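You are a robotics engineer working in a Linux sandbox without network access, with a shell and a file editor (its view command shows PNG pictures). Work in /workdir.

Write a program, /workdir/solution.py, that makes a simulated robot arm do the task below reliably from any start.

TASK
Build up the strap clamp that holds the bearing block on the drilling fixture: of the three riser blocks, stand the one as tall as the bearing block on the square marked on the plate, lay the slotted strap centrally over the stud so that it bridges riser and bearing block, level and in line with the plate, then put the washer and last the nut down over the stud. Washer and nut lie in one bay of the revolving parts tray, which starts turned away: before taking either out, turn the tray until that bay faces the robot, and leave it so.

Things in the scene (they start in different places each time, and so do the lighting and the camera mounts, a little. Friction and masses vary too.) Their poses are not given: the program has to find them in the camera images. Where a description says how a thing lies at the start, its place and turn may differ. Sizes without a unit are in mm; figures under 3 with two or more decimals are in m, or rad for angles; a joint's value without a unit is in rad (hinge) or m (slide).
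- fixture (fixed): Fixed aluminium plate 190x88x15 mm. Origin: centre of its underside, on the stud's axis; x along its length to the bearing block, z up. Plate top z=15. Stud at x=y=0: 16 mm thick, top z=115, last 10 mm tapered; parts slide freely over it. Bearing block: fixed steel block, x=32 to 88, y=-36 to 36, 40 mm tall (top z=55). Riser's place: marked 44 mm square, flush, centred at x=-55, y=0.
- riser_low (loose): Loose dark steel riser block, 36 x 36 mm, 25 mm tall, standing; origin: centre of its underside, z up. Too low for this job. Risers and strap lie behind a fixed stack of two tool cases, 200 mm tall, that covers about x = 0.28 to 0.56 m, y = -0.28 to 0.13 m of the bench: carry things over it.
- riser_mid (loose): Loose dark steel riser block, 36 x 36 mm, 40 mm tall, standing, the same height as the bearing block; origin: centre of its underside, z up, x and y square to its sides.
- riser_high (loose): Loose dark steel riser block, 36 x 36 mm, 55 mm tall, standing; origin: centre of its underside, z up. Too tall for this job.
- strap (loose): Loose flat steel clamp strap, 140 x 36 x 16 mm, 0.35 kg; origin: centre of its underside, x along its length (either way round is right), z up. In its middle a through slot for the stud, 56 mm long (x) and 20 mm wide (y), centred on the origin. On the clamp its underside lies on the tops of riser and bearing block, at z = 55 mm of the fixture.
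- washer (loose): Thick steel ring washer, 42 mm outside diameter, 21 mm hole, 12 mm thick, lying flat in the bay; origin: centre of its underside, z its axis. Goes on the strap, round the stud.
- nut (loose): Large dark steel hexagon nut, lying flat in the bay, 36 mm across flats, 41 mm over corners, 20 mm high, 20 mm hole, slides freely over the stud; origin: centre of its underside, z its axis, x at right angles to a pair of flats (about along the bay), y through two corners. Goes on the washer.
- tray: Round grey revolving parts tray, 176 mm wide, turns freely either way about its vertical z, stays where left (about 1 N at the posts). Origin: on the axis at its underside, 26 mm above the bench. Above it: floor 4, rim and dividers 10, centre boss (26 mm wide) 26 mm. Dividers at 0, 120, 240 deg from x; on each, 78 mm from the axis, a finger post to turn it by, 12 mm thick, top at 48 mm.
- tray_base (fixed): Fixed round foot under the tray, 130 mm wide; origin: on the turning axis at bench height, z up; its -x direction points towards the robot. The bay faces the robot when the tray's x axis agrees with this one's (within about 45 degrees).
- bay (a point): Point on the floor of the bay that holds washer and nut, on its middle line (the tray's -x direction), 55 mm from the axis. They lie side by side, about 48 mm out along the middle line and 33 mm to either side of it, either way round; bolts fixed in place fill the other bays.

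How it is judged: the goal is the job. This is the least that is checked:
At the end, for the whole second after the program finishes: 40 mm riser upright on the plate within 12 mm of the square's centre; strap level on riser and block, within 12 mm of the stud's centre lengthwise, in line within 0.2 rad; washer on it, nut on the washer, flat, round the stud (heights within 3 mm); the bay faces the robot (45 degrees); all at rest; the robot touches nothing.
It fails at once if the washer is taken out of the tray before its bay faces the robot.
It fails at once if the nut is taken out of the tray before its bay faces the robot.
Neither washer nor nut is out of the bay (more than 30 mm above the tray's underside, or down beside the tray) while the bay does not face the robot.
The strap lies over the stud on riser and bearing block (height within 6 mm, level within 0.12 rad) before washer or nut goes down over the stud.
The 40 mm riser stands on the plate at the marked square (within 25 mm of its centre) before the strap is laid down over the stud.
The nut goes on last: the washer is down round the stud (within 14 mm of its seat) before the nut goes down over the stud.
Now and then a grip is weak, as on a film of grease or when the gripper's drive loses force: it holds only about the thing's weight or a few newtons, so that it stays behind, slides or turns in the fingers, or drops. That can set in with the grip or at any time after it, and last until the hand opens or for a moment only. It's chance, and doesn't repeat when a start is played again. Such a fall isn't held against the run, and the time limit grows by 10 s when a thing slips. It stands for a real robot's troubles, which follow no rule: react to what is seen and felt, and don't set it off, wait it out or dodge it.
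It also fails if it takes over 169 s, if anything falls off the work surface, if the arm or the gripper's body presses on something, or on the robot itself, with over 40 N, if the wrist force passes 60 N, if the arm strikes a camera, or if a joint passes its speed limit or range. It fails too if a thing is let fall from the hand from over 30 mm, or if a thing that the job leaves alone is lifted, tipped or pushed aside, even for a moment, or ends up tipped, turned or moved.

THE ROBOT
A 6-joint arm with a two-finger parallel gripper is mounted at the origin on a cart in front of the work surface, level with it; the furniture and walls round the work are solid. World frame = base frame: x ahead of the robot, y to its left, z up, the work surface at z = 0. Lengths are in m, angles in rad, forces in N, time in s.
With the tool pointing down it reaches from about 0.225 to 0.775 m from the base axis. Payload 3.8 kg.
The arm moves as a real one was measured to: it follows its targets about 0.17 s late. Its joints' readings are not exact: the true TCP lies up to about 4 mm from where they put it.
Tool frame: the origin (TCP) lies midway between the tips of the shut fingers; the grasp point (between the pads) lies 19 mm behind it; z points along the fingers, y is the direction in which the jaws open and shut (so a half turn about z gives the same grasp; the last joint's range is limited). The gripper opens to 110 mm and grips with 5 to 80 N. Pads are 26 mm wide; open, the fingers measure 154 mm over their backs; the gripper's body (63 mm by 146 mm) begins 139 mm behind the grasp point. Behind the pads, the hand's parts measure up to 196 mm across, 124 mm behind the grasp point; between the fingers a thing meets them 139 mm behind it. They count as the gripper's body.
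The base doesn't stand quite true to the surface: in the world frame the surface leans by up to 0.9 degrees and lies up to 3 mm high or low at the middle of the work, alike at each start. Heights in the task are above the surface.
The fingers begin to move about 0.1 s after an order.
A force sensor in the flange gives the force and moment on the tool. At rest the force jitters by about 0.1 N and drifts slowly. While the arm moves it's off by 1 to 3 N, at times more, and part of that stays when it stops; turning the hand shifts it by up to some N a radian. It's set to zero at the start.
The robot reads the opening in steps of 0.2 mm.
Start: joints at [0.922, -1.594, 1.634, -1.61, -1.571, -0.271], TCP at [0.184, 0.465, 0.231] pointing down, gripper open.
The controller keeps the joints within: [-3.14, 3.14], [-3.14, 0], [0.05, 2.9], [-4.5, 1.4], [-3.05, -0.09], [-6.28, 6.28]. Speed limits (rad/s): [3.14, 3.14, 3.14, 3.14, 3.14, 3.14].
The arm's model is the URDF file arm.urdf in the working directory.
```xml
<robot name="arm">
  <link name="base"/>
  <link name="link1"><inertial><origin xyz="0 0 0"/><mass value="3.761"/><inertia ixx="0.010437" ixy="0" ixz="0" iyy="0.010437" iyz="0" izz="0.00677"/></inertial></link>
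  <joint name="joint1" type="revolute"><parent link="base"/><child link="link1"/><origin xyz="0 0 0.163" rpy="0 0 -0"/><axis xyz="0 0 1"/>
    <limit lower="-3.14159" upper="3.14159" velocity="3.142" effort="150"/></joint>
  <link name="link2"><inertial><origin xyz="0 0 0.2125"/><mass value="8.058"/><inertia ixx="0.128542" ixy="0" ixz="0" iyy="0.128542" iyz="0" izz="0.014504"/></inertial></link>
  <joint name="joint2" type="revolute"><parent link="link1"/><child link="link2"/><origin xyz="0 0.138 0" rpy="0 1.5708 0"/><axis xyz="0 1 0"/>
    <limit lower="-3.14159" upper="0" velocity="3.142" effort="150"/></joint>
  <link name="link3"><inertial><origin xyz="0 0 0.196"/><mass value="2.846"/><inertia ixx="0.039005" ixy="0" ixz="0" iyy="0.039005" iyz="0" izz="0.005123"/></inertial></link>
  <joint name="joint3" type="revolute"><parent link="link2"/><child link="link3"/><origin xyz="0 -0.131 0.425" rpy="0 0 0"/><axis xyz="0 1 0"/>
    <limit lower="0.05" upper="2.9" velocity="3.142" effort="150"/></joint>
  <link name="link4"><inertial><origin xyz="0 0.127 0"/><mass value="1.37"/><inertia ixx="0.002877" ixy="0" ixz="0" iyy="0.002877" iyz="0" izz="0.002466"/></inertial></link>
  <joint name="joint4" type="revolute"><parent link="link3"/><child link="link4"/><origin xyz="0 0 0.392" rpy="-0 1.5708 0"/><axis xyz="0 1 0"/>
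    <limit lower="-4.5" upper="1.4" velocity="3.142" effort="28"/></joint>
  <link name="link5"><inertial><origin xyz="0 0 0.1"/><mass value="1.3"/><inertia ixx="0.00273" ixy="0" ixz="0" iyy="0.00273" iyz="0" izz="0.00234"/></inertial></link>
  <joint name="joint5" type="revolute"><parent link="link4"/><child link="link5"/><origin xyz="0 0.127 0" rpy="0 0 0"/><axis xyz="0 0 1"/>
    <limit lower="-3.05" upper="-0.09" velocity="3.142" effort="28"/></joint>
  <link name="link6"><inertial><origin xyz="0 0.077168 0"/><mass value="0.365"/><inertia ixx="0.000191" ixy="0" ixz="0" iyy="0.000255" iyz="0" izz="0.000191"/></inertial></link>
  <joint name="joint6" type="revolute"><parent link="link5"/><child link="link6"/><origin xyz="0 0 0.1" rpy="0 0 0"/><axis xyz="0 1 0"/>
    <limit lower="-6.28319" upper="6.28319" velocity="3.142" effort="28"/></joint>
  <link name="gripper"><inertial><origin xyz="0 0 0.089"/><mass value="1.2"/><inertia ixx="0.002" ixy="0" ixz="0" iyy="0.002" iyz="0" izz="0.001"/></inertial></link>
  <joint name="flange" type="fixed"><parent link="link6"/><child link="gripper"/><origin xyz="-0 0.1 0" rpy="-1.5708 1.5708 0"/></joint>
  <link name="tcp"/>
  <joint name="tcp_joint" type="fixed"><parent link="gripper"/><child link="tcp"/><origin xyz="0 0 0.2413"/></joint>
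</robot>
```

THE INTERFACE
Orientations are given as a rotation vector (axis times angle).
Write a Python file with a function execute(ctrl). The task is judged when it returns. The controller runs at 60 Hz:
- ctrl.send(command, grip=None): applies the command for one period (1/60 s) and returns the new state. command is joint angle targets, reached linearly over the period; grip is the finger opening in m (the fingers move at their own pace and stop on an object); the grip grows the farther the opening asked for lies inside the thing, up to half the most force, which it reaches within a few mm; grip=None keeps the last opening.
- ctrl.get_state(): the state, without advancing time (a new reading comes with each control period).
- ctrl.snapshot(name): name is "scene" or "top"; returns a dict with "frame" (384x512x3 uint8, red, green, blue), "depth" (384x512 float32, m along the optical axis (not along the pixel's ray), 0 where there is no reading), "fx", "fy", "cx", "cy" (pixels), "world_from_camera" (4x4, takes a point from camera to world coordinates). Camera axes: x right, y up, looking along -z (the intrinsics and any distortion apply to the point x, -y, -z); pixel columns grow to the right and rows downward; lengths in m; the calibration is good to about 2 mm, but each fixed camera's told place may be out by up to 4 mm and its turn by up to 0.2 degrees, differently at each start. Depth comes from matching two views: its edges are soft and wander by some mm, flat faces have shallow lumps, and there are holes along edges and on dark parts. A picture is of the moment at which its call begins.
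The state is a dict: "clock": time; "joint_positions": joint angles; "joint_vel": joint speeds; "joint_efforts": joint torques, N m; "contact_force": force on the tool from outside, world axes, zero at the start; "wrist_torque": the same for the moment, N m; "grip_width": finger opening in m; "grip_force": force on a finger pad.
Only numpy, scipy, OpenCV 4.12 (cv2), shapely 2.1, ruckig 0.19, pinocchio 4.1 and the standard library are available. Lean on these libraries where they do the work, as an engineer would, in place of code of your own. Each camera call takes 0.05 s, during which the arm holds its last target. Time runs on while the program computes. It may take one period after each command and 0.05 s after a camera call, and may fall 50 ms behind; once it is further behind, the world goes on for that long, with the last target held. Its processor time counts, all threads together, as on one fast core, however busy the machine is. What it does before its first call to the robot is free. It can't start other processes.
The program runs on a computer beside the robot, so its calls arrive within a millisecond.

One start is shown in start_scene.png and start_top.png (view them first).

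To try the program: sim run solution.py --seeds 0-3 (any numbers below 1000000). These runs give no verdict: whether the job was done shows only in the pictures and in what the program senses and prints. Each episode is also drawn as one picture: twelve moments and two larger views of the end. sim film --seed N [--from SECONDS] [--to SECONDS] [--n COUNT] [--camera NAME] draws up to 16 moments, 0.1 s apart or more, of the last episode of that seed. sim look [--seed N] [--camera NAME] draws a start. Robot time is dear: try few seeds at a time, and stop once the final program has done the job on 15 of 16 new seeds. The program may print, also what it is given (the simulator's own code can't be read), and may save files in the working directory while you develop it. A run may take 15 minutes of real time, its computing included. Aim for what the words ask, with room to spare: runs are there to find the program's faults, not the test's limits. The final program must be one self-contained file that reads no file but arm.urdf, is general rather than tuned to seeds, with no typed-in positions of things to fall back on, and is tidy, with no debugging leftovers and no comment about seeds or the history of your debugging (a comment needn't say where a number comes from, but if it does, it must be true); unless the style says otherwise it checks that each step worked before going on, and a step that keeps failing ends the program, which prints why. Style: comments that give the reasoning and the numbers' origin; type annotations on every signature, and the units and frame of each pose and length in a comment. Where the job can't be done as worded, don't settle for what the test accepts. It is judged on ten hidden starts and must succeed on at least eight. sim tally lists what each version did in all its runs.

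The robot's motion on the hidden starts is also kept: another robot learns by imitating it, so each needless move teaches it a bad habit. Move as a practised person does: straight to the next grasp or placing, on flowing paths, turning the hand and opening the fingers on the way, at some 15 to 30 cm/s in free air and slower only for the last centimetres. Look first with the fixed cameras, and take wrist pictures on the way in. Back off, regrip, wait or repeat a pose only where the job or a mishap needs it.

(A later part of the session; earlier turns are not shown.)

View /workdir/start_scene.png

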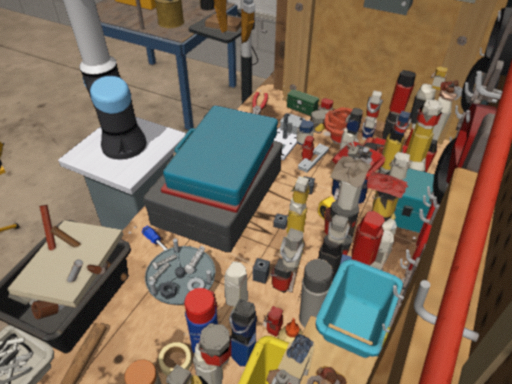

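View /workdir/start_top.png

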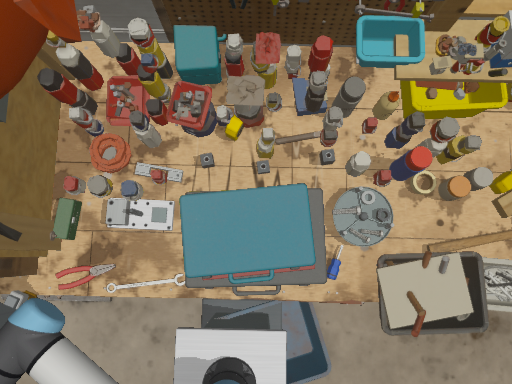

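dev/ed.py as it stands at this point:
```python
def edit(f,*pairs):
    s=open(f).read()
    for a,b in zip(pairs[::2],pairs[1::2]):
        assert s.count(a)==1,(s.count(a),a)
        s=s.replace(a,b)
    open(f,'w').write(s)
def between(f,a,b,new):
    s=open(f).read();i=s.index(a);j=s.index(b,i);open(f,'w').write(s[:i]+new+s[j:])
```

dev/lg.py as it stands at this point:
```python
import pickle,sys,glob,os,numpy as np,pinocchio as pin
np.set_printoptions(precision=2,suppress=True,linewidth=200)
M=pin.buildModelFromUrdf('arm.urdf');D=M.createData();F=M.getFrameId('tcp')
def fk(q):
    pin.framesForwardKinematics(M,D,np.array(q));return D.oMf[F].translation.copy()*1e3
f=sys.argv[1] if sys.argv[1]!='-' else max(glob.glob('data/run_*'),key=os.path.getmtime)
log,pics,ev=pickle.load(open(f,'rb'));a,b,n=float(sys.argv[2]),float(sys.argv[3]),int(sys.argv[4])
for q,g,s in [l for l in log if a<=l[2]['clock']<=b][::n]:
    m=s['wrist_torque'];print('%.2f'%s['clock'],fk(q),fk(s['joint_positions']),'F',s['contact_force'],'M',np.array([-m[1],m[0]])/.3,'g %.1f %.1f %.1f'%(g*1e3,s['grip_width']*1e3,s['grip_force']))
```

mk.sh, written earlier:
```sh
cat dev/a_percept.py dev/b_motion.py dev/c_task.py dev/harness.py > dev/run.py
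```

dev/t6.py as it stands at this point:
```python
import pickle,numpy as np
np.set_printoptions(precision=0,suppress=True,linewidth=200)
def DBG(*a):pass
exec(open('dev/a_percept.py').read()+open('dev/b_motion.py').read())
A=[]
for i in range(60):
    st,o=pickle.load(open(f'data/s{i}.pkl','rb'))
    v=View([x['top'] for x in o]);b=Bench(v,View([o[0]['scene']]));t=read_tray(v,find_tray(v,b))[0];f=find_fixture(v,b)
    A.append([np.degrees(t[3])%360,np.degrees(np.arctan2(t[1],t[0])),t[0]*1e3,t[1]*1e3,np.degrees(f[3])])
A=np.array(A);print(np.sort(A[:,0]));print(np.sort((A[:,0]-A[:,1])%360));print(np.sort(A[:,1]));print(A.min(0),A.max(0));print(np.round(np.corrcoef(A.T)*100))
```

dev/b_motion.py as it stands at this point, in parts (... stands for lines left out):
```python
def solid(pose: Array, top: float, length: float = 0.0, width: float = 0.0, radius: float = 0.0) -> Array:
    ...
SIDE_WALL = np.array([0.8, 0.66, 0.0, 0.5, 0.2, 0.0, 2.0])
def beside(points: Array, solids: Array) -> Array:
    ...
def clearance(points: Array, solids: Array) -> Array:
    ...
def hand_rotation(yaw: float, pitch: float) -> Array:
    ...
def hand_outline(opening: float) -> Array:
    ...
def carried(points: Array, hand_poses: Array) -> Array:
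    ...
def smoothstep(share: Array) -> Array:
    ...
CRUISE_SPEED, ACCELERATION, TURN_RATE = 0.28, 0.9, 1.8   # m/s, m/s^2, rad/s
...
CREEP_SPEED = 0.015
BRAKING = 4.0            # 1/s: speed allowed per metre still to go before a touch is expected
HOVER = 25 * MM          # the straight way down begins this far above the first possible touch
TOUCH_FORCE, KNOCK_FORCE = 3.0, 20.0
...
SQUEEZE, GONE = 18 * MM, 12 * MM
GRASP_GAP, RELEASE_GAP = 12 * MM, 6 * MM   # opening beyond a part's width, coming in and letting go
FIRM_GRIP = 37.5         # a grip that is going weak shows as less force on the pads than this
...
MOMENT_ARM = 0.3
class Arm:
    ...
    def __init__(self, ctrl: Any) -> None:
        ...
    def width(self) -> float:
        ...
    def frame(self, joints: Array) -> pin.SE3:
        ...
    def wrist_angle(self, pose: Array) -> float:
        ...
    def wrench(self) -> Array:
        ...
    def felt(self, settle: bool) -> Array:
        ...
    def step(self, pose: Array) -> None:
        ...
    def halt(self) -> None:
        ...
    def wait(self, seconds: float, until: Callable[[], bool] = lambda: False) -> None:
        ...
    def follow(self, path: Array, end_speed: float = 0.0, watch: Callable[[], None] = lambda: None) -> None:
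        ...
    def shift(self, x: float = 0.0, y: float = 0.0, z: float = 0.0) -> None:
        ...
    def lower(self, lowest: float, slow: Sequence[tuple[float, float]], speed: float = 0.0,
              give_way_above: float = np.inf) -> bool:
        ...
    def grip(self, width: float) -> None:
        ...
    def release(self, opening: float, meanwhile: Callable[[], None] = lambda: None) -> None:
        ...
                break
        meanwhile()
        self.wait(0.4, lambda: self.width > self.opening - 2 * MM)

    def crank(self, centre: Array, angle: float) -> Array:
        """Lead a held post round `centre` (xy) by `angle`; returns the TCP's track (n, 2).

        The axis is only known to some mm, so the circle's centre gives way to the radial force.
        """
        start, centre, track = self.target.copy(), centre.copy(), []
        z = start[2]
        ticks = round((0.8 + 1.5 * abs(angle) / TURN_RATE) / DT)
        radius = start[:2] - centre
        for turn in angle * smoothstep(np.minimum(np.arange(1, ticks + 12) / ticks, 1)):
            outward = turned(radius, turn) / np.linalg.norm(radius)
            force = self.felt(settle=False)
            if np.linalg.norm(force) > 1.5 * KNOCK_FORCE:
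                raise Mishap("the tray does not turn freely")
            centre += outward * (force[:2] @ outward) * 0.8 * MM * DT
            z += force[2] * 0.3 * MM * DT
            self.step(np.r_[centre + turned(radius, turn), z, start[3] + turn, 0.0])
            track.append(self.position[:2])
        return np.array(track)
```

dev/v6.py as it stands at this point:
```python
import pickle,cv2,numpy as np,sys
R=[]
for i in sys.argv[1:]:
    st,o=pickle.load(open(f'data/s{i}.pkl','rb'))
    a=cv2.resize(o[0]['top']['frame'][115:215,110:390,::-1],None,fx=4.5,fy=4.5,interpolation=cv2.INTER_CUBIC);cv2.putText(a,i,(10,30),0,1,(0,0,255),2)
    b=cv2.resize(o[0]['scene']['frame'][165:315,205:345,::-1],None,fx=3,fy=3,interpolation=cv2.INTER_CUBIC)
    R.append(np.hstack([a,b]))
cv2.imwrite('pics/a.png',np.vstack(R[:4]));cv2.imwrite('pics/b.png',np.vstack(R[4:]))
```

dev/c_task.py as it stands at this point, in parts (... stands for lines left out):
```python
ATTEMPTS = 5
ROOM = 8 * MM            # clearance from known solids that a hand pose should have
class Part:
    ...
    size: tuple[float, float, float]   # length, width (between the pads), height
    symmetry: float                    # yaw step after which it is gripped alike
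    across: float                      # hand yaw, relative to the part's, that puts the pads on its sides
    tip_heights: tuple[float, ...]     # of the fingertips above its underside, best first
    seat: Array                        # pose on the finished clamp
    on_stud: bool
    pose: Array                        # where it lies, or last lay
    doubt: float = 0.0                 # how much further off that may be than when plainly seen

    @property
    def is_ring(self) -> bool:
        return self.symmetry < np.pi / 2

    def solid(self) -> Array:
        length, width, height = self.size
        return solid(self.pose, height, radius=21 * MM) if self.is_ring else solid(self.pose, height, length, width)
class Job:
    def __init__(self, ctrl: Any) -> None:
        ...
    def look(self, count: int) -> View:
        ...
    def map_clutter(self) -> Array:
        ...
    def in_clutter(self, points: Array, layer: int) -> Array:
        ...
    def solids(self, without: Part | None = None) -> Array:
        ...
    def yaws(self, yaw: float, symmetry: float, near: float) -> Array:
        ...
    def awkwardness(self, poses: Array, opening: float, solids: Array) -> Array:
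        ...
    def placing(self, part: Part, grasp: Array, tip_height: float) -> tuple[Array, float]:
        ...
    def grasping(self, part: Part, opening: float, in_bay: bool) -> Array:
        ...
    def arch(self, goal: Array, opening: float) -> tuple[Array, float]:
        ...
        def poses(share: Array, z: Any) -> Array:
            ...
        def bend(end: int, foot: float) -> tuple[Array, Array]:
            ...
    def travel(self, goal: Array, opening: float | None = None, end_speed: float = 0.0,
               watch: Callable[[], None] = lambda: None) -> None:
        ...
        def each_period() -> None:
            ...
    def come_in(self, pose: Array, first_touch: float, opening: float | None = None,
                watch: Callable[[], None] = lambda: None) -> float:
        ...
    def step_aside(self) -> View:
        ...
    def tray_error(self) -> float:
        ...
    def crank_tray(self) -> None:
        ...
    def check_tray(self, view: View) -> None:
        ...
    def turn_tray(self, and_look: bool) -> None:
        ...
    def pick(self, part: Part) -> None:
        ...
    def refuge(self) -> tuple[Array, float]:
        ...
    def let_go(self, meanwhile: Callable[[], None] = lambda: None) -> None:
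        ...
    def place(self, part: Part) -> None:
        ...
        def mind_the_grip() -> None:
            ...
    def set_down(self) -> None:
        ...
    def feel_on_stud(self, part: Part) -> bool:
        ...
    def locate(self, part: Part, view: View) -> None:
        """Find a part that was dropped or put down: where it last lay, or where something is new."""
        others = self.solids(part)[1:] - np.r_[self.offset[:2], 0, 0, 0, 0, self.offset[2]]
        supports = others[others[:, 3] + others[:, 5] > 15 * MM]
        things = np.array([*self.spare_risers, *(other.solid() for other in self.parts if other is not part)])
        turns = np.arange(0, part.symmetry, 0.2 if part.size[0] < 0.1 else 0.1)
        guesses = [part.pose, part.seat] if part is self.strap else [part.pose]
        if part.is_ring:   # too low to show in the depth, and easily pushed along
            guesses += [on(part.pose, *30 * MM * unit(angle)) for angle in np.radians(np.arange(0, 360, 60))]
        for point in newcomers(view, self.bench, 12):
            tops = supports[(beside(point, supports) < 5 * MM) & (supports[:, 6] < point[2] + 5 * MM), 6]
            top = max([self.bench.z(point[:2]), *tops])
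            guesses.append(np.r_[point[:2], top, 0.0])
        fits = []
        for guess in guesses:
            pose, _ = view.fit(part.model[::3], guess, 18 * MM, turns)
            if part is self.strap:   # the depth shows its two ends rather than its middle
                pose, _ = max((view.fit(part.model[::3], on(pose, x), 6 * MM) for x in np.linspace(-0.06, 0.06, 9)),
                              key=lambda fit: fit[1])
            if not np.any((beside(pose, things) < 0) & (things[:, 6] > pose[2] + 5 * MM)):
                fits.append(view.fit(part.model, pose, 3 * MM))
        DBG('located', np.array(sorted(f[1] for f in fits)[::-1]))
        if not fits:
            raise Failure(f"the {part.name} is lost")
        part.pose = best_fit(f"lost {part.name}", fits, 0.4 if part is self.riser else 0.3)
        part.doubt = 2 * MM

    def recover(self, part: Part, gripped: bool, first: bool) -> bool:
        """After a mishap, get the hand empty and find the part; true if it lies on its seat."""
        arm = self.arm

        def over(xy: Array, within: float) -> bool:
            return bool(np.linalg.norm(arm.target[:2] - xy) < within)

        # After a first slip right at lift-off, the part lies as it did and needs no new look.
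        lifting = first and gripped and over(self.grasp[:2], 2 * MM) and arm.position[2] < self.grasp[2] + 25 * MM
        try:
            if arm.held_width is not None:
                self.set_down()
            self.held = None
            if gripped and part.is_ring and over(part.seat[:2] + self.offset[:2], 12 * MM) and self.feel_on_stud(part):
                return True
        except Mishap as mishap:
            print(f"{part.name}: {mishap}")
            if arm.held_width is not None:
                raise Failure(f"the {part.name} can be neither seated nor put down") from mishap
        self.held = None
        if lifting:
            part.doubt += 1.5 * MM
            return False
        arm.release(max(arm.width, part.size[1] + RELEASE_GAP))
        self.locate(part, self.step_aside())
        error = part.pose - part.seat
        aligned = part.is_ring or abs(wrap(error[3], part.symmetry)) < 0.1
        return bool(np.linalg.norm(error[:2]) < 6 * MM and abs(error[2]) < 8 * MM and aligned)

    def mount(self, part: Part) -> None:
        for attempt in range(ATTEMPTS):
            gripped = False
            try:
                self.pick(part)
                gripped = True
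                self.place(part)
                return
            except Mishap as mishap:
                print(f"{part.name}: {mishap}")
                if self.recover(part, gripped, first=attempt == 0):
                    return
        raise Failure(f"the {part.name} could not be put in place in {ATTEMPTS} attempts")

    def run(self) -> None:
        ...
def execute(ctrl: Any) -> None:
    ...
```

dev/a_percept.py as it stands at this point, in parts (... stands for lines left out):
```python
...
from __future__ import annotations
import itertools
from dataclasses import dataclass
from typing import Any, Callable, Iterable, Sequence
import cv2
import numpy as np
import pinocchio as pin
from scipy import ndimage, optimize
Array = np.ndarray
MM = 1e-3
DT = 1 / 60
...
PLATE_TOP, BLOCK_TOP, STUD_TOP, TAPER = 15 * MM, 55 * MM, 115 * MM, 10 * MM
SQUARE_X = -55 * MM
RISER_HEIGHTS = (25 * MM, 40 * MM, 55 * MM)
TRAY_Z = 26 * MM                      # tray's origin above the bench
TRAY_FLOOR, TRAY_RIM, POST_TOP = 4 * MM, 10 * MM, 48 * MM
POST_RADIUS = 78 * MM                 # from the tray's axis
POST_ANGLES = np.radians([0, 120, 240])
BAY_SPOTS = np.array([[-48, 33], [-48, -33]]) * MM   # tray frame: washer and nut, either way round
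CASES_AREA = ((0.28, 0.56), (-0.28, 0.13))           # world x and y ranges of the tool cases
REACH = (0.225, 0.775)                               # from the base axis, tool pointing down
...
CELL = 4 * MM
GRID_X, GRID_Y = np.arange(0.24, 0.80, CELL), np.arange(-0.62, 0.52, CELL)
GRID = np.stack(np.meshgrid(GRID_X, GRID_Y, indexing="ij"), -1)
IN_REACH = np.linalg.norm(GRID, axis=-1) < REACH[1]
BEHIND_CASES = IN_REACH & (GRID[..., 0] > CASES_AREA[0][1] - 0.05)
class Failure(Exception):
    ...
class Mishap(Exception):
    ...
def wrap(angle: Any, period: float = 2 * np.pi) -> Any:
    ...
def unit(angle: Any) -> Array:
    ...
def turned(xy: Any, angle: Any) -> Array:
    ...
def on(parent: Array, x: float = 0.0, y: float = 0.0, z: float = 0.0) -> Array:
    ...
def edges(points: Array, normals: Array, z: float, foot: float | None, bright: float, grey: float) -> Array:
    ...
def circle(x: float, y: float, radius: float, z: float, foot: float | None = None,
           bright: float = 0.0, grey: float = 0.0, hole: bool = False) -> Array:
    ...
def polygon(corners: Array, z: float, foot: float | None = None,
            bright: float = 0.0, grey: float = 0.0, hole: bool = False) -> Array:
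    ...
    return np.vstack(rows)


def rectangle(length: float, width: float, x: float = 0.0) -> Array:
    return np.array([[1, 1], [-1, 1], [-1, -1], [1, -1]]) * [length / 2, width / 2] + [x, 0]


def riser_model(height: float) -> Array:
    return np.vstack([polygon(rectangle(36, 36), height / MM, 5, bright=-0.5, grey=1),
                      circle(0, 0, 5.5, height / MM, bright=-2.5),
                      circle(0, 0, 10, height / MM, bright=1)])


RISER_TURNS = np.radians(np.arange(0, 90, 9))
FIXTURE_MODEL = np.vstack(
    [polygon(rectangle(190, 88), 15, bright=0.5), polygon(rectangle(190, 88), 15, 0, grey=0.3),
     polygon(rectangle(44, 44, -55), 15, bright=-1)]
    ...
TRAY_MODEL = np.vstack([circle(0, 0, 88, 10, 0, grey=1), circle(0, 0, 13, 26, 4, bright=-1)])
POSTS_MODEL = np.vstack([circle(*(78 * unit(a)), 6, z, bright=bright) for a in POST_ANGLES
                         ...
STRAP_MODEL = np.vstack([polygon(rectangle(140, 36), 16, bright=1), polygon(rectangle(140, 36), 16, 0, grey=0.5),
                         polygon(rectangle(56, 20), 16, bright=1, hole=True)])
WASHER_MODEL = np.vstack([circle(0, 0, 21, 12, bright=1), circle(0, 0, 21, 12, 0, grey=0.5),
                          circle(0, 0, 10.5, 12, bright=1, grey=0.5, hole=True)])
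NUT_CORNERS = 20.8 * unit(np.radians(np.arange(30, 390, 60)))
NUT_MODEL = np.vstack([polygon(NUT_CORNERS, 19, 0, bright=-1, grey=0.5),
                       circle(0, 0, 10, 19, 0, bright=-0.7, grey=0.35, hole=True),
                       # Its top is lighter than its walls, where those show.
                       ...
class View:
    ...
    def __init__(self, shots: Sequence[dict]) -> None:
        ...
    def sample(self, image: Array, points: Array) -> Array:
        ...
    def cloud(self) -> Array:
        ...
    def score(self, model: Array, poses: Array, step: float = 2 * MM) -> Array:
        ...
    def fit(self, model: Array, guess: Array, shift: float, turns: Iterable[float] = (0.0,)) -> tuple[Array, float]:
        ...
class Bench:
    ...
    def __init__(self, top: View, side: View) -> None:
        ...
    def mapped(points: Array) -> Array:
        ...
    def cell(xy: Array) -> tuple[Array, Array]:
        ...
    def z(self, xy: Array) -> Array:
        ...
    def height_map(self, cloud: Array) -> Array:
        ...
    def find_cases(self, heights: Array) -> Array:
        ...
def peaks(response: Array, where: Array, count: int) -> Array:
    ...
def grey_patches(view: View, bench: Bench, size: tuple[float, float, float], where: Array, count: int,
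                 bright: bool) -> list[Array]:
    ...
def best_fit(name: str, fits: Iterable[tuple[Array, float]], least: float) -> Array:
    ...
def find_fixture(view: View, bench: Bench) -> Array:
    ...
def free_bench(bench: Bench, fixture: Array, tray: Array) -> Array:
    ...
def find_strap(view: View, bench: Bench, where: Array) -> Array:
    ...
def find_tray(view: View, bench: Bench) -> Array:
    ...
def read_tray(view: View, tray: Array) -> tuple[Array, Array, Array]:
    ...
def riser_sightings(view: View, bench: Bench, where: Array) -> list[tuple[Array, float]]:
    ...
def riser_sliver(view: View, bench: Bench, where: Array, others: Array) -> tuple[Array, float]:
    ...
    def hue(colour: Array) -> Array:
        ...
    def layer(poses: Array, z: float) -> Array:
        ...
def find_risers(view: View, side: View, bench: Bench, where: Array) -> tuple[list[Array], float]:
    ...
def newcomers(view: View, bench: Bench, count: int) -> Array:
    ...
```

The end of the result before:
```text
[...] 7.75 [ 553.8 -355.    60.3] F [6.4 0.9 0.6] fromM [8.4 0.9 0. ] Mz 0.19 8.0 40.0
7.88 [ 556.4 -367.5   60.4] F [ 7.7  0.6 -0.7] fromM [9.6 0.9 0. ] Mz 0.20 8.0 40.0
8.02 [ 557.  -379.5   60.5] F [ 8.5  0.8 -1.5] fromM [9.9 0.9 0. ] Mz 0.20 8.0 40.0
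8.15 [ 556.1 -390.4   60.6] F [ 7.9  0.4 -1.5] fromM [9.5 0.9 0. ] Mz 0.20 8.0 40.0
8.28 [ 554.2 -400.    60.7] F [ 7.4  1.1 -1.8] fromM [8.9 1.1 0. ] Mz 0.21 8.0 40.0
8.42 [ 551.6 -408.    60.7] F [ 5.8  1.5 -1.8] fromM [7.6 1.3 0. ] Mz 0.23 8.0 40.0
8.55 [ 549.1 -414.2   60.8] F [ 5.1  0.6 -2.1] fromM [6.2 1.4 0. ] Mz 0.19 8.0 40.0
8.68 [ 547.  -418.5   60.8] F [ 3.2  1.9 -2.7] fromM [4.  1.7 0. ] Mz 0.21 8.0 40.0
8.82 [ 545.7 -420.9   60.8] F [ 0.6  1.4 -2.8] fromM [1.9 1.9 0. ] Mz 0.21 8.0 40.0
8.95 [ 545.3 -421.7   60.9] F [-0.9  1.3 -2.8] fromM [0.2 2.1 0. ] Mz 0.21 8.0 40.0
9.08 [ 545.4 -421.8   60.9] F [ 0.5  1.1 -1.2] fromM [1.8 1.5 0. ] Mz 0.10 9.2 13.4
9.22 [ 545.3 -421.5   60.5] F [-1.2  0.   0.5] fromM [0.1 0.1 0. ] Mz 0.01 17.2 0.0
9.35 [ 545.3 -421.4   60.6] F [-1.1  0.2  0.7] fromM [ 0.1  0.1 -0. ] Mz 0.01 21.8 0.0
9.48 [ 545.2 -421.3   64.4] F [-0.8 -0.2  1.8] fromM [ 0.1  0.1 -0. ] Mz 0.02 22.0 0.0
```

```bash
cd /workdir; python3 - <<'E'
import sys;sys.path.insert(0,'dev')
from ed import *
between('dev/b_motion.py','        The axis is only known to some mm','        return np.array(track)','''        The axis is only known to some mm, so the circle gives way to the radial force: its radius
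        does, and its centre moves sideways, since an error that way is what keeps the force coming.
        """
        start, centre, track = self.target.copy(), centre.copy(), []
        z, arm = start[2], start[:2] - centre
        radius, bearing = np.linalg.norm(arm), np.arctan2(arm[1], arm[0])
        ticks = round((0.8 + 1.5 * abs(angle) / TURN_RATE) / DT)
        for turn in angle * smoothstep(np.minimum(np.arange(1, ticks + 12) / ticks, 1)):
            outward, force = unit(bearing + turn), self.felt(settle=False)
            if np.linalg.norm(force) > 1.5 * KNOCK_FORCE:
                raise Mishap("the tray does not turn freely")
            give = (force[:2] @ outward) * 0.8 * MM * DT
            radius += give
            centre += 1.5 * give * turned(outward, np.copysign(np.pi / 2, angle))
            z += force[2] * 0.3 * MM * DT
            self.step(np.r_[centre + radius * outward, z, start[3] + turn, 0.0])
            track.append(self.position[:2])
''')
edit('dev/b_motion.py','z, arm = start[2], start[:2] - centre','z, spoke = start[2], start[:2] - centre','np.linalg.norm(arm), np.arctan2(arm[1], arm[0])','np.linalg.norm(spoke), np.arctan2(spoke[1], spoke[0])')
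E
sh dev/mk.sh; cp dev/run.py dev/run2.py; cat >> dev/run2.py <<'E'
_J=[];_init=Job.__init__
def _i2(s,c):_J.append(s);_init(s,c)
Job.__init__=_i2
_done=set();_until=[0,0]
def _inject(s,g):
    j=_J[0];h=j.held;p=j.arm.position
    if s.t<_until[0]:return _until[1]
    if h and h.name not in _done and j.arm.held_width:
        A=j.tray[0]>0.53
        d=np.linalg.norm(p[:2]-h.seat[:2]);u=p[2]-j.grasp[2]
        c=({'riser':u>0.06,'strap':d<0.06,'washer':p[1]>-0.1,'nut':u>0.07} if A else {'riser':d<0.01,'strap':u>0.08,'washer':d<0.1,'nut':p[1]>-0.1})[h.name]
        if c:
            _done.add(h.name);_until[:]=s.t+0.4,h.size[1]+0.002;print('INJECT',h.name,round(s.t,1),p);return _until[1]
    return g
E
sim run dev/run2.py --seeds 24,19 | grep -v -e printed
```

```text
seed 24: ran (72.58 s, 1.44 s of it while the program computed)
  peaks (forces smoothed over 0.04 s; joint_speed as a share of its limit): {'wrist_N': 25.48, 'joint_speed': 0.47}
    0.0 risers [[ 0.733  0.618 -0.233]
     [ 0.706  0.597 -0.128]
     [ 0.681  0.636  0.143]]
    9.9 crank -2.903 [ 3.982 -8.332] 71.923 0.1
    INJECT riser 16.2 [0.444 0.275 0.083]
    16.8 place riser True [0.999 0.319 6.907] [ 0.444  0.275  0.033 -4.707  0.   ]
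    riser: it may not be properly seated
    19.1 located [0.485 0.483 0.246 0.241 0.24  0.212 0.204 0.181 0.162 0.156 0.14  0.133 0.115]
    19.1 lost riser [ 0.437  0.281  0.021 -4.583] 0.485
    24.3 place riser True [0.715 0.251 7.012] [ 0.444  0.275  0.033 -4.707  0.   ]
    riser: it may not be properly seated
    26.6 located [0.468 0.466 0.246 0.237 0.223 0.216 0.186 0.178 0.172 0.167 0.14  0.134 0.129]
    26.6 lost riser [ 0.437  0.283  0.021 -4.732] 0.468
    INJECT strap 30.5 [0.554 0.259 0.087]
    strap: it slipped out of the fingers
    33.4 located [0.597 0.327 0.322 0.204 0.203 0.188 0.178 0.178 0.148 0.129 0.128 0.125 0.109 0.069]
    33.4 lost strap [ 0.525  0.279 -0.001  1.907] 0.597
    41.4 place strap True [1.169 0.092 0.222] [ 0.444  0.33   0.058 -4.707 -0.14 ]
    41.6 tray error -0.006
    46.2 rim 0.62
    INJECT washer 49.5 [0.448 0.239 0.218]
    washer: it slipped out of the fingers
    washer: the fingers closed to 24 mm, not 42 mm
    55.0 located [0.756 0.257 0.254 0.234 0.203 0.202 0.201 0.192 0.192 0.187 0.185 0.176 0.176 0.165 0.144 0.117 0.105 0.062]
    55.0 lost washer [ 0.4    0.179 -0.001  0.01 ] 0.756
    58.0 rim -1.002
    62.0 place washer True [ 0.395  0.182 -1.232] [ 0.444  0.33   0.07  -4.289  0.   ]
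    INJECT nut 68.3 [ 0.482 -0.098  0.234]
    nut: the grip went weak
    nut: it slipped out of the fingers
    70.8 located [0.266 0.208 0.163 0.153 0.151 0.146 0.14  0.139 0.114 0.112 0.111 0.111 0.111 0.082 0.081 0.077 0.073 0.063 0.061]
    70.8 lost nut [ 0.464 -0.021  0.2   -0.055] 0.266
    Stopped: the lost nut is not to be seen (best match 0.27)
    weak at []
    data/run_20767293.pkl
seed 19: ran (20.47 s, 0.36 s of it while the program computed)
  peaks (forces smoothed over 0.04 s; joint_speed as a share of its limit): {'wrist_N': 49.07, 'joint_speed': 0.43}
    0.0 risers [[ 0.718  0.649 -0.255]
     [ 0.604  0.597 -0.301]
     [ 0.354  0.656 -0.08 ]]
    9.0 crank -2.809 [-1.903 -8.049] 84.15 0.076
    INJECT riser 15.8 [0.422 0.277 0.095]
    16.1 place riser True [ 1.311  0.321 24.1  ] [ 0.42   0.279  0.053 -4.846  0.   ]
    riser: it does not go down to its seat
    riser: it slipped out of the fingers
    18.7 located [0.378 0.246 0.243 0.194 0.19  0.152 0.152 0.152 0.15  0.143 0.132 0.128 0.094]
    18.7 lost riser [0.418 0.282 0.013 1.408] 0.378
    Stopped: the lost riser is not to be seen (best match 0.38)
    weak at []
    data/run_20702728.pkl
seed 19 drawn, picture: /workdir/pics/film_95_19.png
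seed 24 drawn, picture: /workdir/pics/film_95_24.png
2 run
```

```bash
cd /workdir; cat > dev/pr.py <<'E'
import pickle,cv2,numpy as np,sys
R=[]
for f in sys.argv[1:]:
    l,p,e=pickle.load(open(f,'rb'));last=-9
    for t,n,s in p:
        if n=='top' and t-last>1.5 and t>1:
            a=cv2.resize(s['frame'][150:290,70:290,::-1],None,fx=2.4,fy=2.4,interpolation=cv2.INTER_CUBIC);cv2.putText(a,'%.0f'%t,(10,30),0,1,(0,0,255),2);R.append(a);last=t
while len(R)%3:R.append(R[0]*0)
cv2.imwrite('pics/a.png',np.vstack([np.hstack(R[i:i+3]) for i in range(0,len(R),3)]))
E
python3 dev/pr.py data/run_20767293.pkl data/run_20702728.pkl; python3 dev/lg.py data/run_20702728.pkl 15.6 16.6 0.05;  python3 dev/lg.py data/run_20767293.pkl 15.9 17 0.07
```

View /workdir/pics/a.png

```text
Traceback (most recent call last):
  File "/workdir/dev/lg.py", line 7, in <module>
    log,pics,ev=pickle.load(open(f,'rb'));a,b,n=float(sys.argv[2]),float(sys.argv[3]),int(sys.argv[4])
                                                                                      ~~~^^^^^^^^^^^^^
ValueError: invalid literal for int() with base 10: '0.05'
Traceback (most recent call last):
  File "/workdir/dev/lg.py", line 7, in <module>
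    log,pics,ev=pickle.load(open(f,'rb'));a,b,n=float(sys.argv[2]),float(sys.argv[3]),int(sys.argv[4])
                                                                                      ~~~^^^^^^^^^^^^^
ValueError: invalid literal for int() with base 10: '0.07'
```

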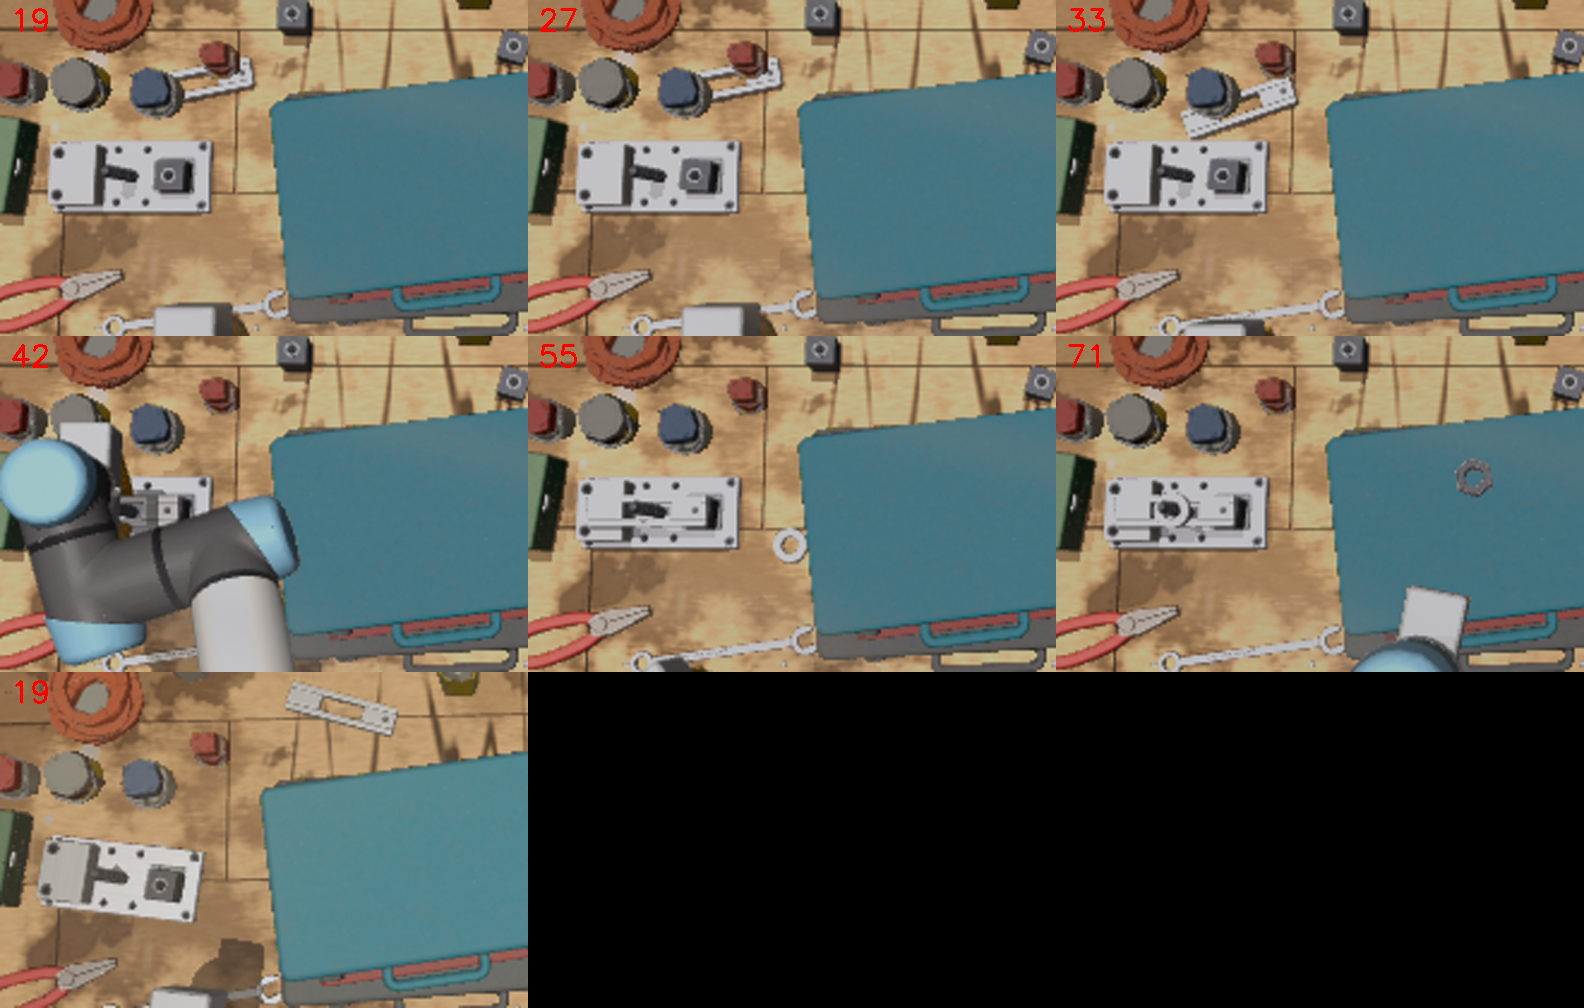

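```bash
cd /workdir; python3 - <<'E'
import sys;sys.path.insert(0,'dev')
from ed import *
between('dev/c_task.py','        guesses = [part.pose, part.seat] if','''        DBG('located\'''','''        places = [part.pose[:3], *newcomers(view, self.bench, 12)]
        if part.is_ring:   # too low to show well in the depth, and easily pushed along
            places += [on(part.pose, *30 * MM * unit(angle))[:3] for angle in np.radians(np.arange(0, 360, 60))]
        guesses = [part.seat] if part is self.strap else []
        for place in places:
            tops = supports[(beside(place, supports) < 5 * MM) & (supports[:, 6] < place[2] + 12 * MM), 6]
            guesses.append(np.r_[place[:2], max([self.bench.z(place[:2]), *tops]), 0.0])
        fits = []
        for guess in guesses:
            # The lids are as dark as the dark steel: there it is the colour that tells.
            model = part.model * np.r_[np.ones(6), 0.2 if guess[2] > STUD_TOP else 1, 1]
            pose, _ = view.fit(model[::3], guess, 18 * MM, turns)
            if part is self.strap:   # the depth shows its two ends rather than its middle
                pose, _ = max((view.fit(model[::3], on(pose, x), 6 * MM) for x in np.linspace(-0.06, 0.06, 9)),
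                              key=lambda fit: fit[1])
            if not np.any((beside(pose, things) < 0) & (things[:, 6] > pose[2] + 5 * MM)):
                fits.append(view.fit(model, pose, 3 * MM))
''')
edit('dev/c_task.py','fits, 0.4 if part is self.riser else 0.3)','fits, 0.3)',
'''        # In a weak grip the part may hang lower than it did.
        slow = [(seat + (15 if arm.slipped else 3) * MM, -np.inf)]
        if part.on_stud:
            slow.insert(0, (tip + (8 if arm.slipped else 2) * MM, tip - TAPER))
''','''        slow = [(tip + 2 * MM, tip - TAPER)] * part.on_stud + [(seat + 3 * MM, -np.inf)]
''','if above > 22 * MM or strayed > 14 * MM:   # too high to let go, or beside the stud','if above > min(tip - TAPER - seat, 28 * MM) or strayed > 14 * MM:   # too high to let go, or beside the stud')
edit('dev/b_motion.py','''                speed = min(speed + ACCELERATION * DT, CREEP_SPEED + BRAKING * gap, 0.15)
''','''                # A part that has slid in the fingers may touch down at any moment.
                most = max(2 * CREEP_SPEED, speed - ACCELERATION * DT) if self.held_width and self.slipped else 0.15
                speed = min(speed + ACCELERATION * DT, CREEP_SPEED + BRAKING * gap, most)
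''')
E
sh dev/mk.sh; tail -14 dev/run2.py > dev/inj.py; head -3 dev/inj.py; cat dev/run.py dev/inj.py | sed 's/A=j.tray\[0\]>0.53/A=j.tray[1]<-0.4/' > dev/run2.py; python3 - <<'E'
import pickle,numpy as np
def DBG(*a):pass
exec(open('/workdir/dev/a_percept.py').read()+open('/workdir/dev/b_motion.py').read())
for i in range(32,40):
    st,o=pickle.load(open(f'/workdir/data/s{i}.pkl','rb'))
    v=View([x['top'] for x in o]);b=Bench(v,View([o[0]['scene']]));print(i,find_tray(v,b))
E
```

```text
_J=[];_init=Job.__init__
def _i2(s,c):_J.append(s);_init(s,c)
Job.__init__=_i2
32 [ 0.4914     -0.4124      0.02723698 -0.04090909]
33 [ 0.4814     -0.431       0.02878379  0.02954545]
34 [ 0.5046     -0.3862      0.02945117 -0.01477273]
35 [ 0.4724     -0.4216      0.02852296 -0.01818182]
36 [ 0.468      -0.3957      0.02838016  0.03522727]
37 [ 0.5022     -0.3927      0.02825312  0.04545455]
38 [ 0.5106     -0.3682      0.02797612 -0.05      ]
39 [ 0.5073     -0.3907      0.02907657  0.01704545]
```

```bash
cd /workdir; sim run dev/run2.py --seeds 33,34 | grep -v -e printed
```

```text
seed 33: ran (17.64 s, 0.47 s of it while the program computed)
  peaks (forces smoothed over 0.04 s; joint_speed as a share of its limit): {'wrist_N': 3.83, 'joint_speed': 0.39}
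    0.0 risers [[ 0.671  0.542 -0.305]
     [ 0.665  0.649 -0.25 ]
     [ 0.46   0.712  0.096]]
    9.5 crank 2.446 [ 0.348 -1.963] 76.043 0.042
    INJECT riser 12.6 [ 0.647 -0.246  0.076]
    riser: the grip went weak
    riser: it slipped out of the fingers
    15.9 located [0.299 0.238 0.204 0.198 0.177 0.171 0.165 0.15  0.141 0.134 0.122 0.087]
    15.9 lost riser [ 0.593 -0.161  0.001  1.219] 0.299
    Stopped: the lost riser is not to be seen (best match 0.30)
    weak at []
    data/run_20855751.pkl
seed 34: ran (77.1 s, 1.3 s of it while the program computed)
  peaks (forces smoothed over 0.04 s; joint_speed as a share of its limit): {'wrist_N': 14.19, 'joint_speed': 0.49}
    0.0 risers [[ 0.651  0.61  -0.225]
     [ 0.589  0.604  0.086]
     [ 0.578  0.655 -0.039]]
    10.1 crank -3.236 [3.751 2.204] 80.482 0.068
    INJECT riser 16.3 [0.444 0.21  0.167]
    riser: it slipped out of the fingers
    19.3 located [0.301 0.198 0.18  0.17  0.169 0.147 0.146 0.143 0.126 0.115 0.107 0.087 0.04 ]
    19.3 lost riser [ 0.32   0.205 -0.003 -0.034] 0.301
    24.7 place riser True [0.384 0.082 0.306] [ 0.44   0.218  0.025 -4.667  0.   ]
    INJECT strap 28.5 [0.681 0.175 0.087]
    strap: the grip went weak
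    strap: it slipped out of the fingers
    31.6 located [0.748 0.746 0.247 0.222 0.217 0.214 0.207 0.189 0.185 0.169 0.16  0.157 0.156 0.09 ]
    31.6 lost strap [ 0.655  0.173 -0.002  1.594] 0.748
    40.6 place strap True [0.318 0.105 0.153] [ 0.438  0.273  0.057 -4.667  0.   ]
    40.8 tray error -0.025
    45.2 rim -1.645
    INJECT washer 48.2 [0.447 0.174 0.226]
    washer: it slipped out of the fingers
    washer: the fingers closed to 24 mm, not 42 mm
    53.6 located [0.322 0.278 0.238 0.219 0.201 0.196 0.187 0.179 0.178 0.178 0.161 0.157 0.156 0.147 0.142 0.141 0.109 0.075 0.05 ]
    53.6 lost washer [0.449 0.241 0.068 0.01 ] 0.322
    56.1 rim 2.749
    59.4 place washer True [0.463 0.147 2.169] [ 0.438  0.273  0.07  -4.289  0.   ]
    INJECT nut 65.9 [ 0.446 -0.099  0.231]
    nut: the grip went weak
    nut: it slipped out of the fingers
    68.2 located [0.509 0.149 0.138 0.13  0.116 0.109 0.109 0.107 0.105 0.099 0.097 0.097 0.09  0.09  0.084 0.078 0.064 0.063 0.062]
    68.2 lost nut [ 0.433 -0.023  0.2   -0.09 ] 0.509
    70.7 rim -0.609
    74.5 place nut True [0.451 0.142 2.553] [ 0.438  0.273  0.082 -4.198  0.   ]
    weak at []
    data/run_20922086.pkl
seed 33 drawn, picture: /workdir/pics/film_97_33.png
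seed 34 drawn, picture: /workdir/pics/film_97_34.png
2 run
```

```bash
cd /workdir; sed -i 's/\[150:290,70:290,::-1\],None,fx=2.4,fy=2.4/[130:290,70:370,::-1],None,fx=2,fy=2/' dev/pr.py; python3 dev/pr.py data/run_20855751.pkl data/run_20922086.pkl; python3 - <<'E'
import pickle,cv2,numpy as np
R=[]
for f,t0,(r,c) in (('20855751',15,(175,295)),('20922086',19,(262,180))):
    l,p,e=pickle.load(open(f'/workdir/data/run_{f}.pkl','rb'))
    s=[x for t,n,x in p if n=='top' and t0<t<t0+1.5]
    R.append(cv2.resize(np.mean([x['frame'] for x in s],0)[r-30:r+30,c-30:c+30,::-1].astype(np.uint8),None,fx=8,fy=8,interpolation=cv2.INTER_CUBIC))
cv2.imwrite('/workdir/pics/b.png',np.hstack(R))
E
```

View /workdir/pics/a.png

View /workdir/pics/b.png

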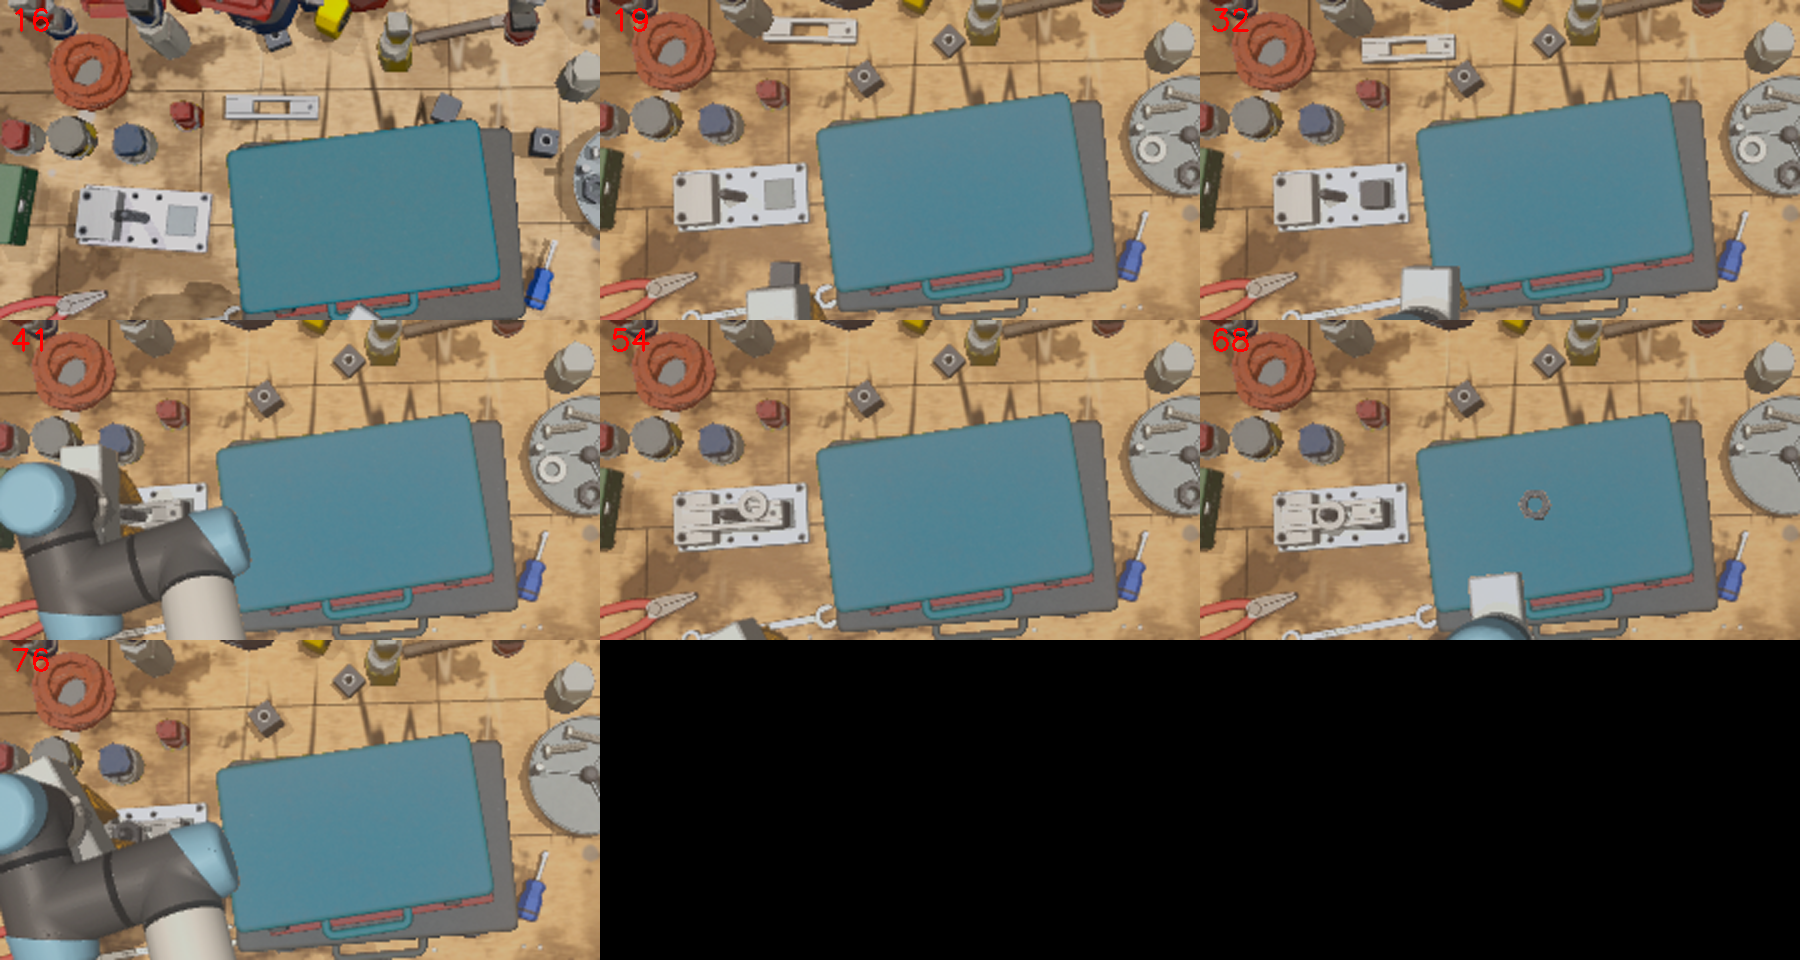

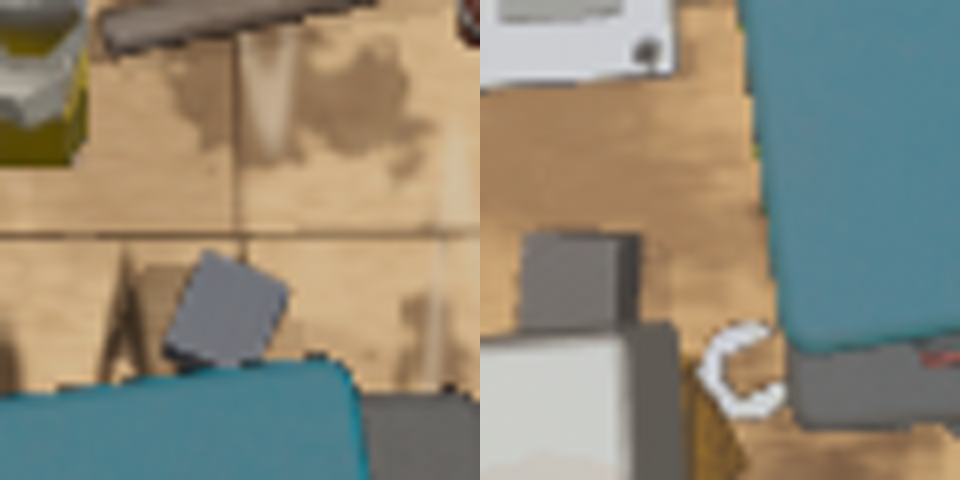

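```bash
cd /workdir; python3 - <<'E'
import sys;sys.path.insert(0,'dev')
from ed import *
edit('dev/a_percept.py','''def riser_model(height: float) -> Array:
    return np.vstack([polygon(rectangle(36, 36), height / MM, 5, bright=-0.5, grey=1),
                      circle(0, 0, 5.5, height / MM, bright=-2.5),
                      circle(0, 0, 10, height / MM, bright=1)])
''','''def riser_ring(height: float) -> Array:
    """The dark hole with a bright ring round it that only a riser's top has; `height` in m."""
    return np.vstack([circle(0, 0, 5.5, height / MM, bright=-2.5), circle(0, 0, 10, height / MM, bright=1)])


def riser_model(height: float) -> Array:
    return np.vstack([polygon(rectangle(36, 36), height / MM, 5, bright=-0.5, grey=1), riser_ring(height)])
''')
edit('dev/c_task.py','''than when plainly seen
''','''than when plainly seen
    tumbled: bool = False              # it lies on its side or upside down
''','''fits, 0.3)
        part.doubt = 2 * MM''','''fits, 0.22 if part is self.riser else 0.3)
        part.doubt = 2 * MM
        part.tumbled = part is self.riser and view.fit(riser_ring(part.size[2]), part.pose, 3 * MM)[1] < 0.3
        DBG('ring', view.fit(riser_ring(part.size[2]), part.pose, 3 * MM)[1])

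    def stand_up(self, part: Part) -> None:
        """Roll a tumbled riser on the case's lid, a quarter turn at a time, until its top shows.

        Rolled forwards and sideways by turns, a block shows each of its faces within five rolls.
        """
        arm, lid = self.arm, self.solids()[2]

        def put_down(pose: Array) -> None:
            arm.lower(pose[2] - 9 * MM, [(pose[2] + 9 * MM, -np.inf)], self.come_in(pose, pose[2]))
            self.let_go()
            self.locate(part, self.step_aside())

        self.pick(part)
        # Far out on the lid and at a slant to the arm, the hand has room to lean both ways.
        first = arm.target[3] - wrap(arm.target[3] - np.pi / 4, np.pi / 2)
        put_down(np.r_[lid[0] + 50 * MM, lid[1], lid[6] + self.tip_height, first, arm.target[4]])
        for yaw in first + np.copysign(np.pi / 2, arm.joints[5]) * np.array([0, 1, 0, 1, 0]):
            if not part.tumbled:
                return
            self.tip_height = 19 * MM   # its middle, whichever way it lies
            pose = np.r_[part.pose[:3] + self.offset + [0, 0, self.tip_height],
                         yaw + wrap(part.pose[3] - yaw, np.pi / 2), -np.pi / 4]
            speed = self.come_in(pose, pose[2] + 30 * MM, part.size[2] + GRASP_GAP + 2 * part.doubt)
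            if arm.lower(pose[2], [(pose[2] + 32 * MM, pose[2] + 24 * MM), (pose[2] + 4 * MM, -np.inf)], speed):
                raise Mishap("the fingers landed on something")
            arm.grip(38 * MM)
            self.held, self.grasp = part, arm.target.copy()
            put_down(np.r_[pose[:3], yaw, np.pi / 4])
        if part.tumbled:
            raise Mishap("it still does not stand upright")''',
'''and abs(error[2]) < 8 * MM and aligned)''','''and abs(error[2]) < 8 * MM and aligned and not part.tumbled)''',
'''                self.pick(part)
                gripped = True''','''                if part.tumbled:
                    self.stand_up(part)
                self.pick(part)
                gripped = True''')
E
sh dev/mk.sh; cat dev/run.py dev/inj.py | sed 's/A=j.tray\[0\]>0.53/A=j.tray[1]<-0.4/; s/_done=set()/_done={"strap","washer","nut"}/' > dev/run2.py; sim run dev/run2.py --seeds 33,34 | grep -v -e printed
```

```text
seed 33: ran (77.73 s, 0.8 s of it while the program computed)
  peaks (forces smoothed over 0.04 s; joint_speed as a share of its limit): {'wrist_N': 12.56, 'joint_speed': 0.65}
    0.0 risers [[ 0.671  0.542 -0.305]
     [ 0.665  0.649 -0.25 ]
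     [ 0.46   0.712  0.096]]
    9.5 crank 2.446 [ 0.348 -1.963] 76.043 0.042
    INJECT riser 12.6 [ 0.647 -0.246  0.076]
    riser: the grip went weak
    riser: it slipped out of the fingers
    15.9 located [0.299 0.238 0.204 0.198 0.177 0.171 0.165 0.15  0.141 0.134 0.122 0.087]
    15.9 lost riser [ 0.593 -0.161  0.001  1.219] 0.299
    15.9 ring 0.046
    25.3 located [0.55  0.549 0.23  0.203 0.202 0.202 0.198 0.172 0.172 0.125 0.123]
    25.3 lost riser [ 0.481 -0.037  0.2    0.741] 0.55
    25.3 ring 0.067
    33.6 located [0.774 0.774 0.278 0.206 0.201 0.198 0.186 0.18  0.174 0.171 0.139 0.077]
    33.6 lost riser [ 0.479 -0.036  0.2    0.8  ] 0.774
    33.6 ring 0.796
    39.7 place riser True [0.3   0.071 2.915] [ 0.431  0.232  0.028 -1.642  0.   ]
    48.3 place strap True [0.21  0.125 0.772] [ 0.435  0.287  0.057  1.499 -0.419]
    48.4 tray error 0.003
    53.1 rim -0.161
    washer: the grip went weak
    58.3 located [0.827 0.827 0.827 0.288 0.228 0.21  0.194 0.185 0.177 0.173 0.169 0.166 0.143 0.142 0.133 0.122 0.097 0.094 0.089]
    58.3 lost washer [ 0.429 -0.095  0.2   -0.038] 0.827
    58.3 ring 0.254
    60.8 rim -1.516
    65.2 place washer True [0.239 0.081 0.618] [0.435 0.287 0.07  2.163 0.   ]
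    75.2 place nut True [0.206 0.07  0.968] [0.435 0.287 0.09  2.196 0.   ]
    weak at [55.1333]
    data/run_21148078.pkl
seed 34: ran (89.89 s, 0.84 s of it while the program computed)
  peaks (forces smoothed over 0.04 s; joint_speed as a share of its limit): {'wrist_N': 13.12, 'joint_speed': 0.69}
    0.0 risers [[ 0.651  0.61  -0.225]
     [ 0.589  0.604  0.086]
     [ 0.578  0.655 -0.039]]
    10.1 crank -3.236 [3.75  2.205] 80.482 0.068
    INJECT riser 16.3 [0.444 0.21  0.167]
    riser: it slipped out of the fingers
    19.3 located [0.326 0.275 0.275 0.231 0.198 0.186 0.182 0.162 0.147 0.146 0.126 0.117 0.04 ]
    19.3 lost riser [ 0.324  0.206 -0.003  1.358] 0.326
    19.3 ring 0.085
    28.0 located [0.61  0.61  0.295 0.289 0.229 0.198 0.192 0.185 0.166 0.151 0.147 0.134 0.076]
    28.0 lost riser [ 0.481 -0.045  0.2    0.808] 0.61
    28.0 ring 0.063
    36.5 located [0.559 0.558 0.264 0.199 0.171 0.164 0.164 0.153 0.147 0.145 0.133 0.12  0.108]
    36.5 lost riser [ 0.478 -0.047  0.2    0.779] 0.559
    36.5 ring 0.029
    45.1 located [0.528 0.526 0.306 0.198 0.188 0.181 0.172 0.16  0.155 0.153 0.146 0.135 0.133]
    45.1 lost riser [ 0.479 -0.051  0.2    0.707] 0.528
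    45.1 ring 0.086
    53.7 located [0.772 0.771 0.277 0.255 0.21  0.199 0.184 0.175 0.171 0.149 0.147 0.146 0.114]
    53.7 lost riser [ 0.476 -0.054  0.2    0.762] 0.772
    53.7 ring 0.794
    59.8 place riser True [0.416 0.088 3.307] [ 0.44   0.218  0.028 -4.667  0.   ]
    67.3 place strap True [0.269 0.094 0.61 ] [ 0.438  0.273  0.057 -4.667  0.   ]
    67.4 tray error -0.025
    71.9 rim -1.644
    77.4 place washer True [0.372 0.23  1.935] [ 0.438  0.273  0.075 -4.227  0.   ]
    87.4 place nut True [0.082 1.515 1.762] [ 0.438  0.274  0.089 -4.173  0.   ]
    weak at []
    data/run_21170791.pkl
seed 33 drawn, picture: /workdir/pics/film_99_33.png
seed 34 drawn, picture: /workdir/pics/film_99_34.png
2 run
```

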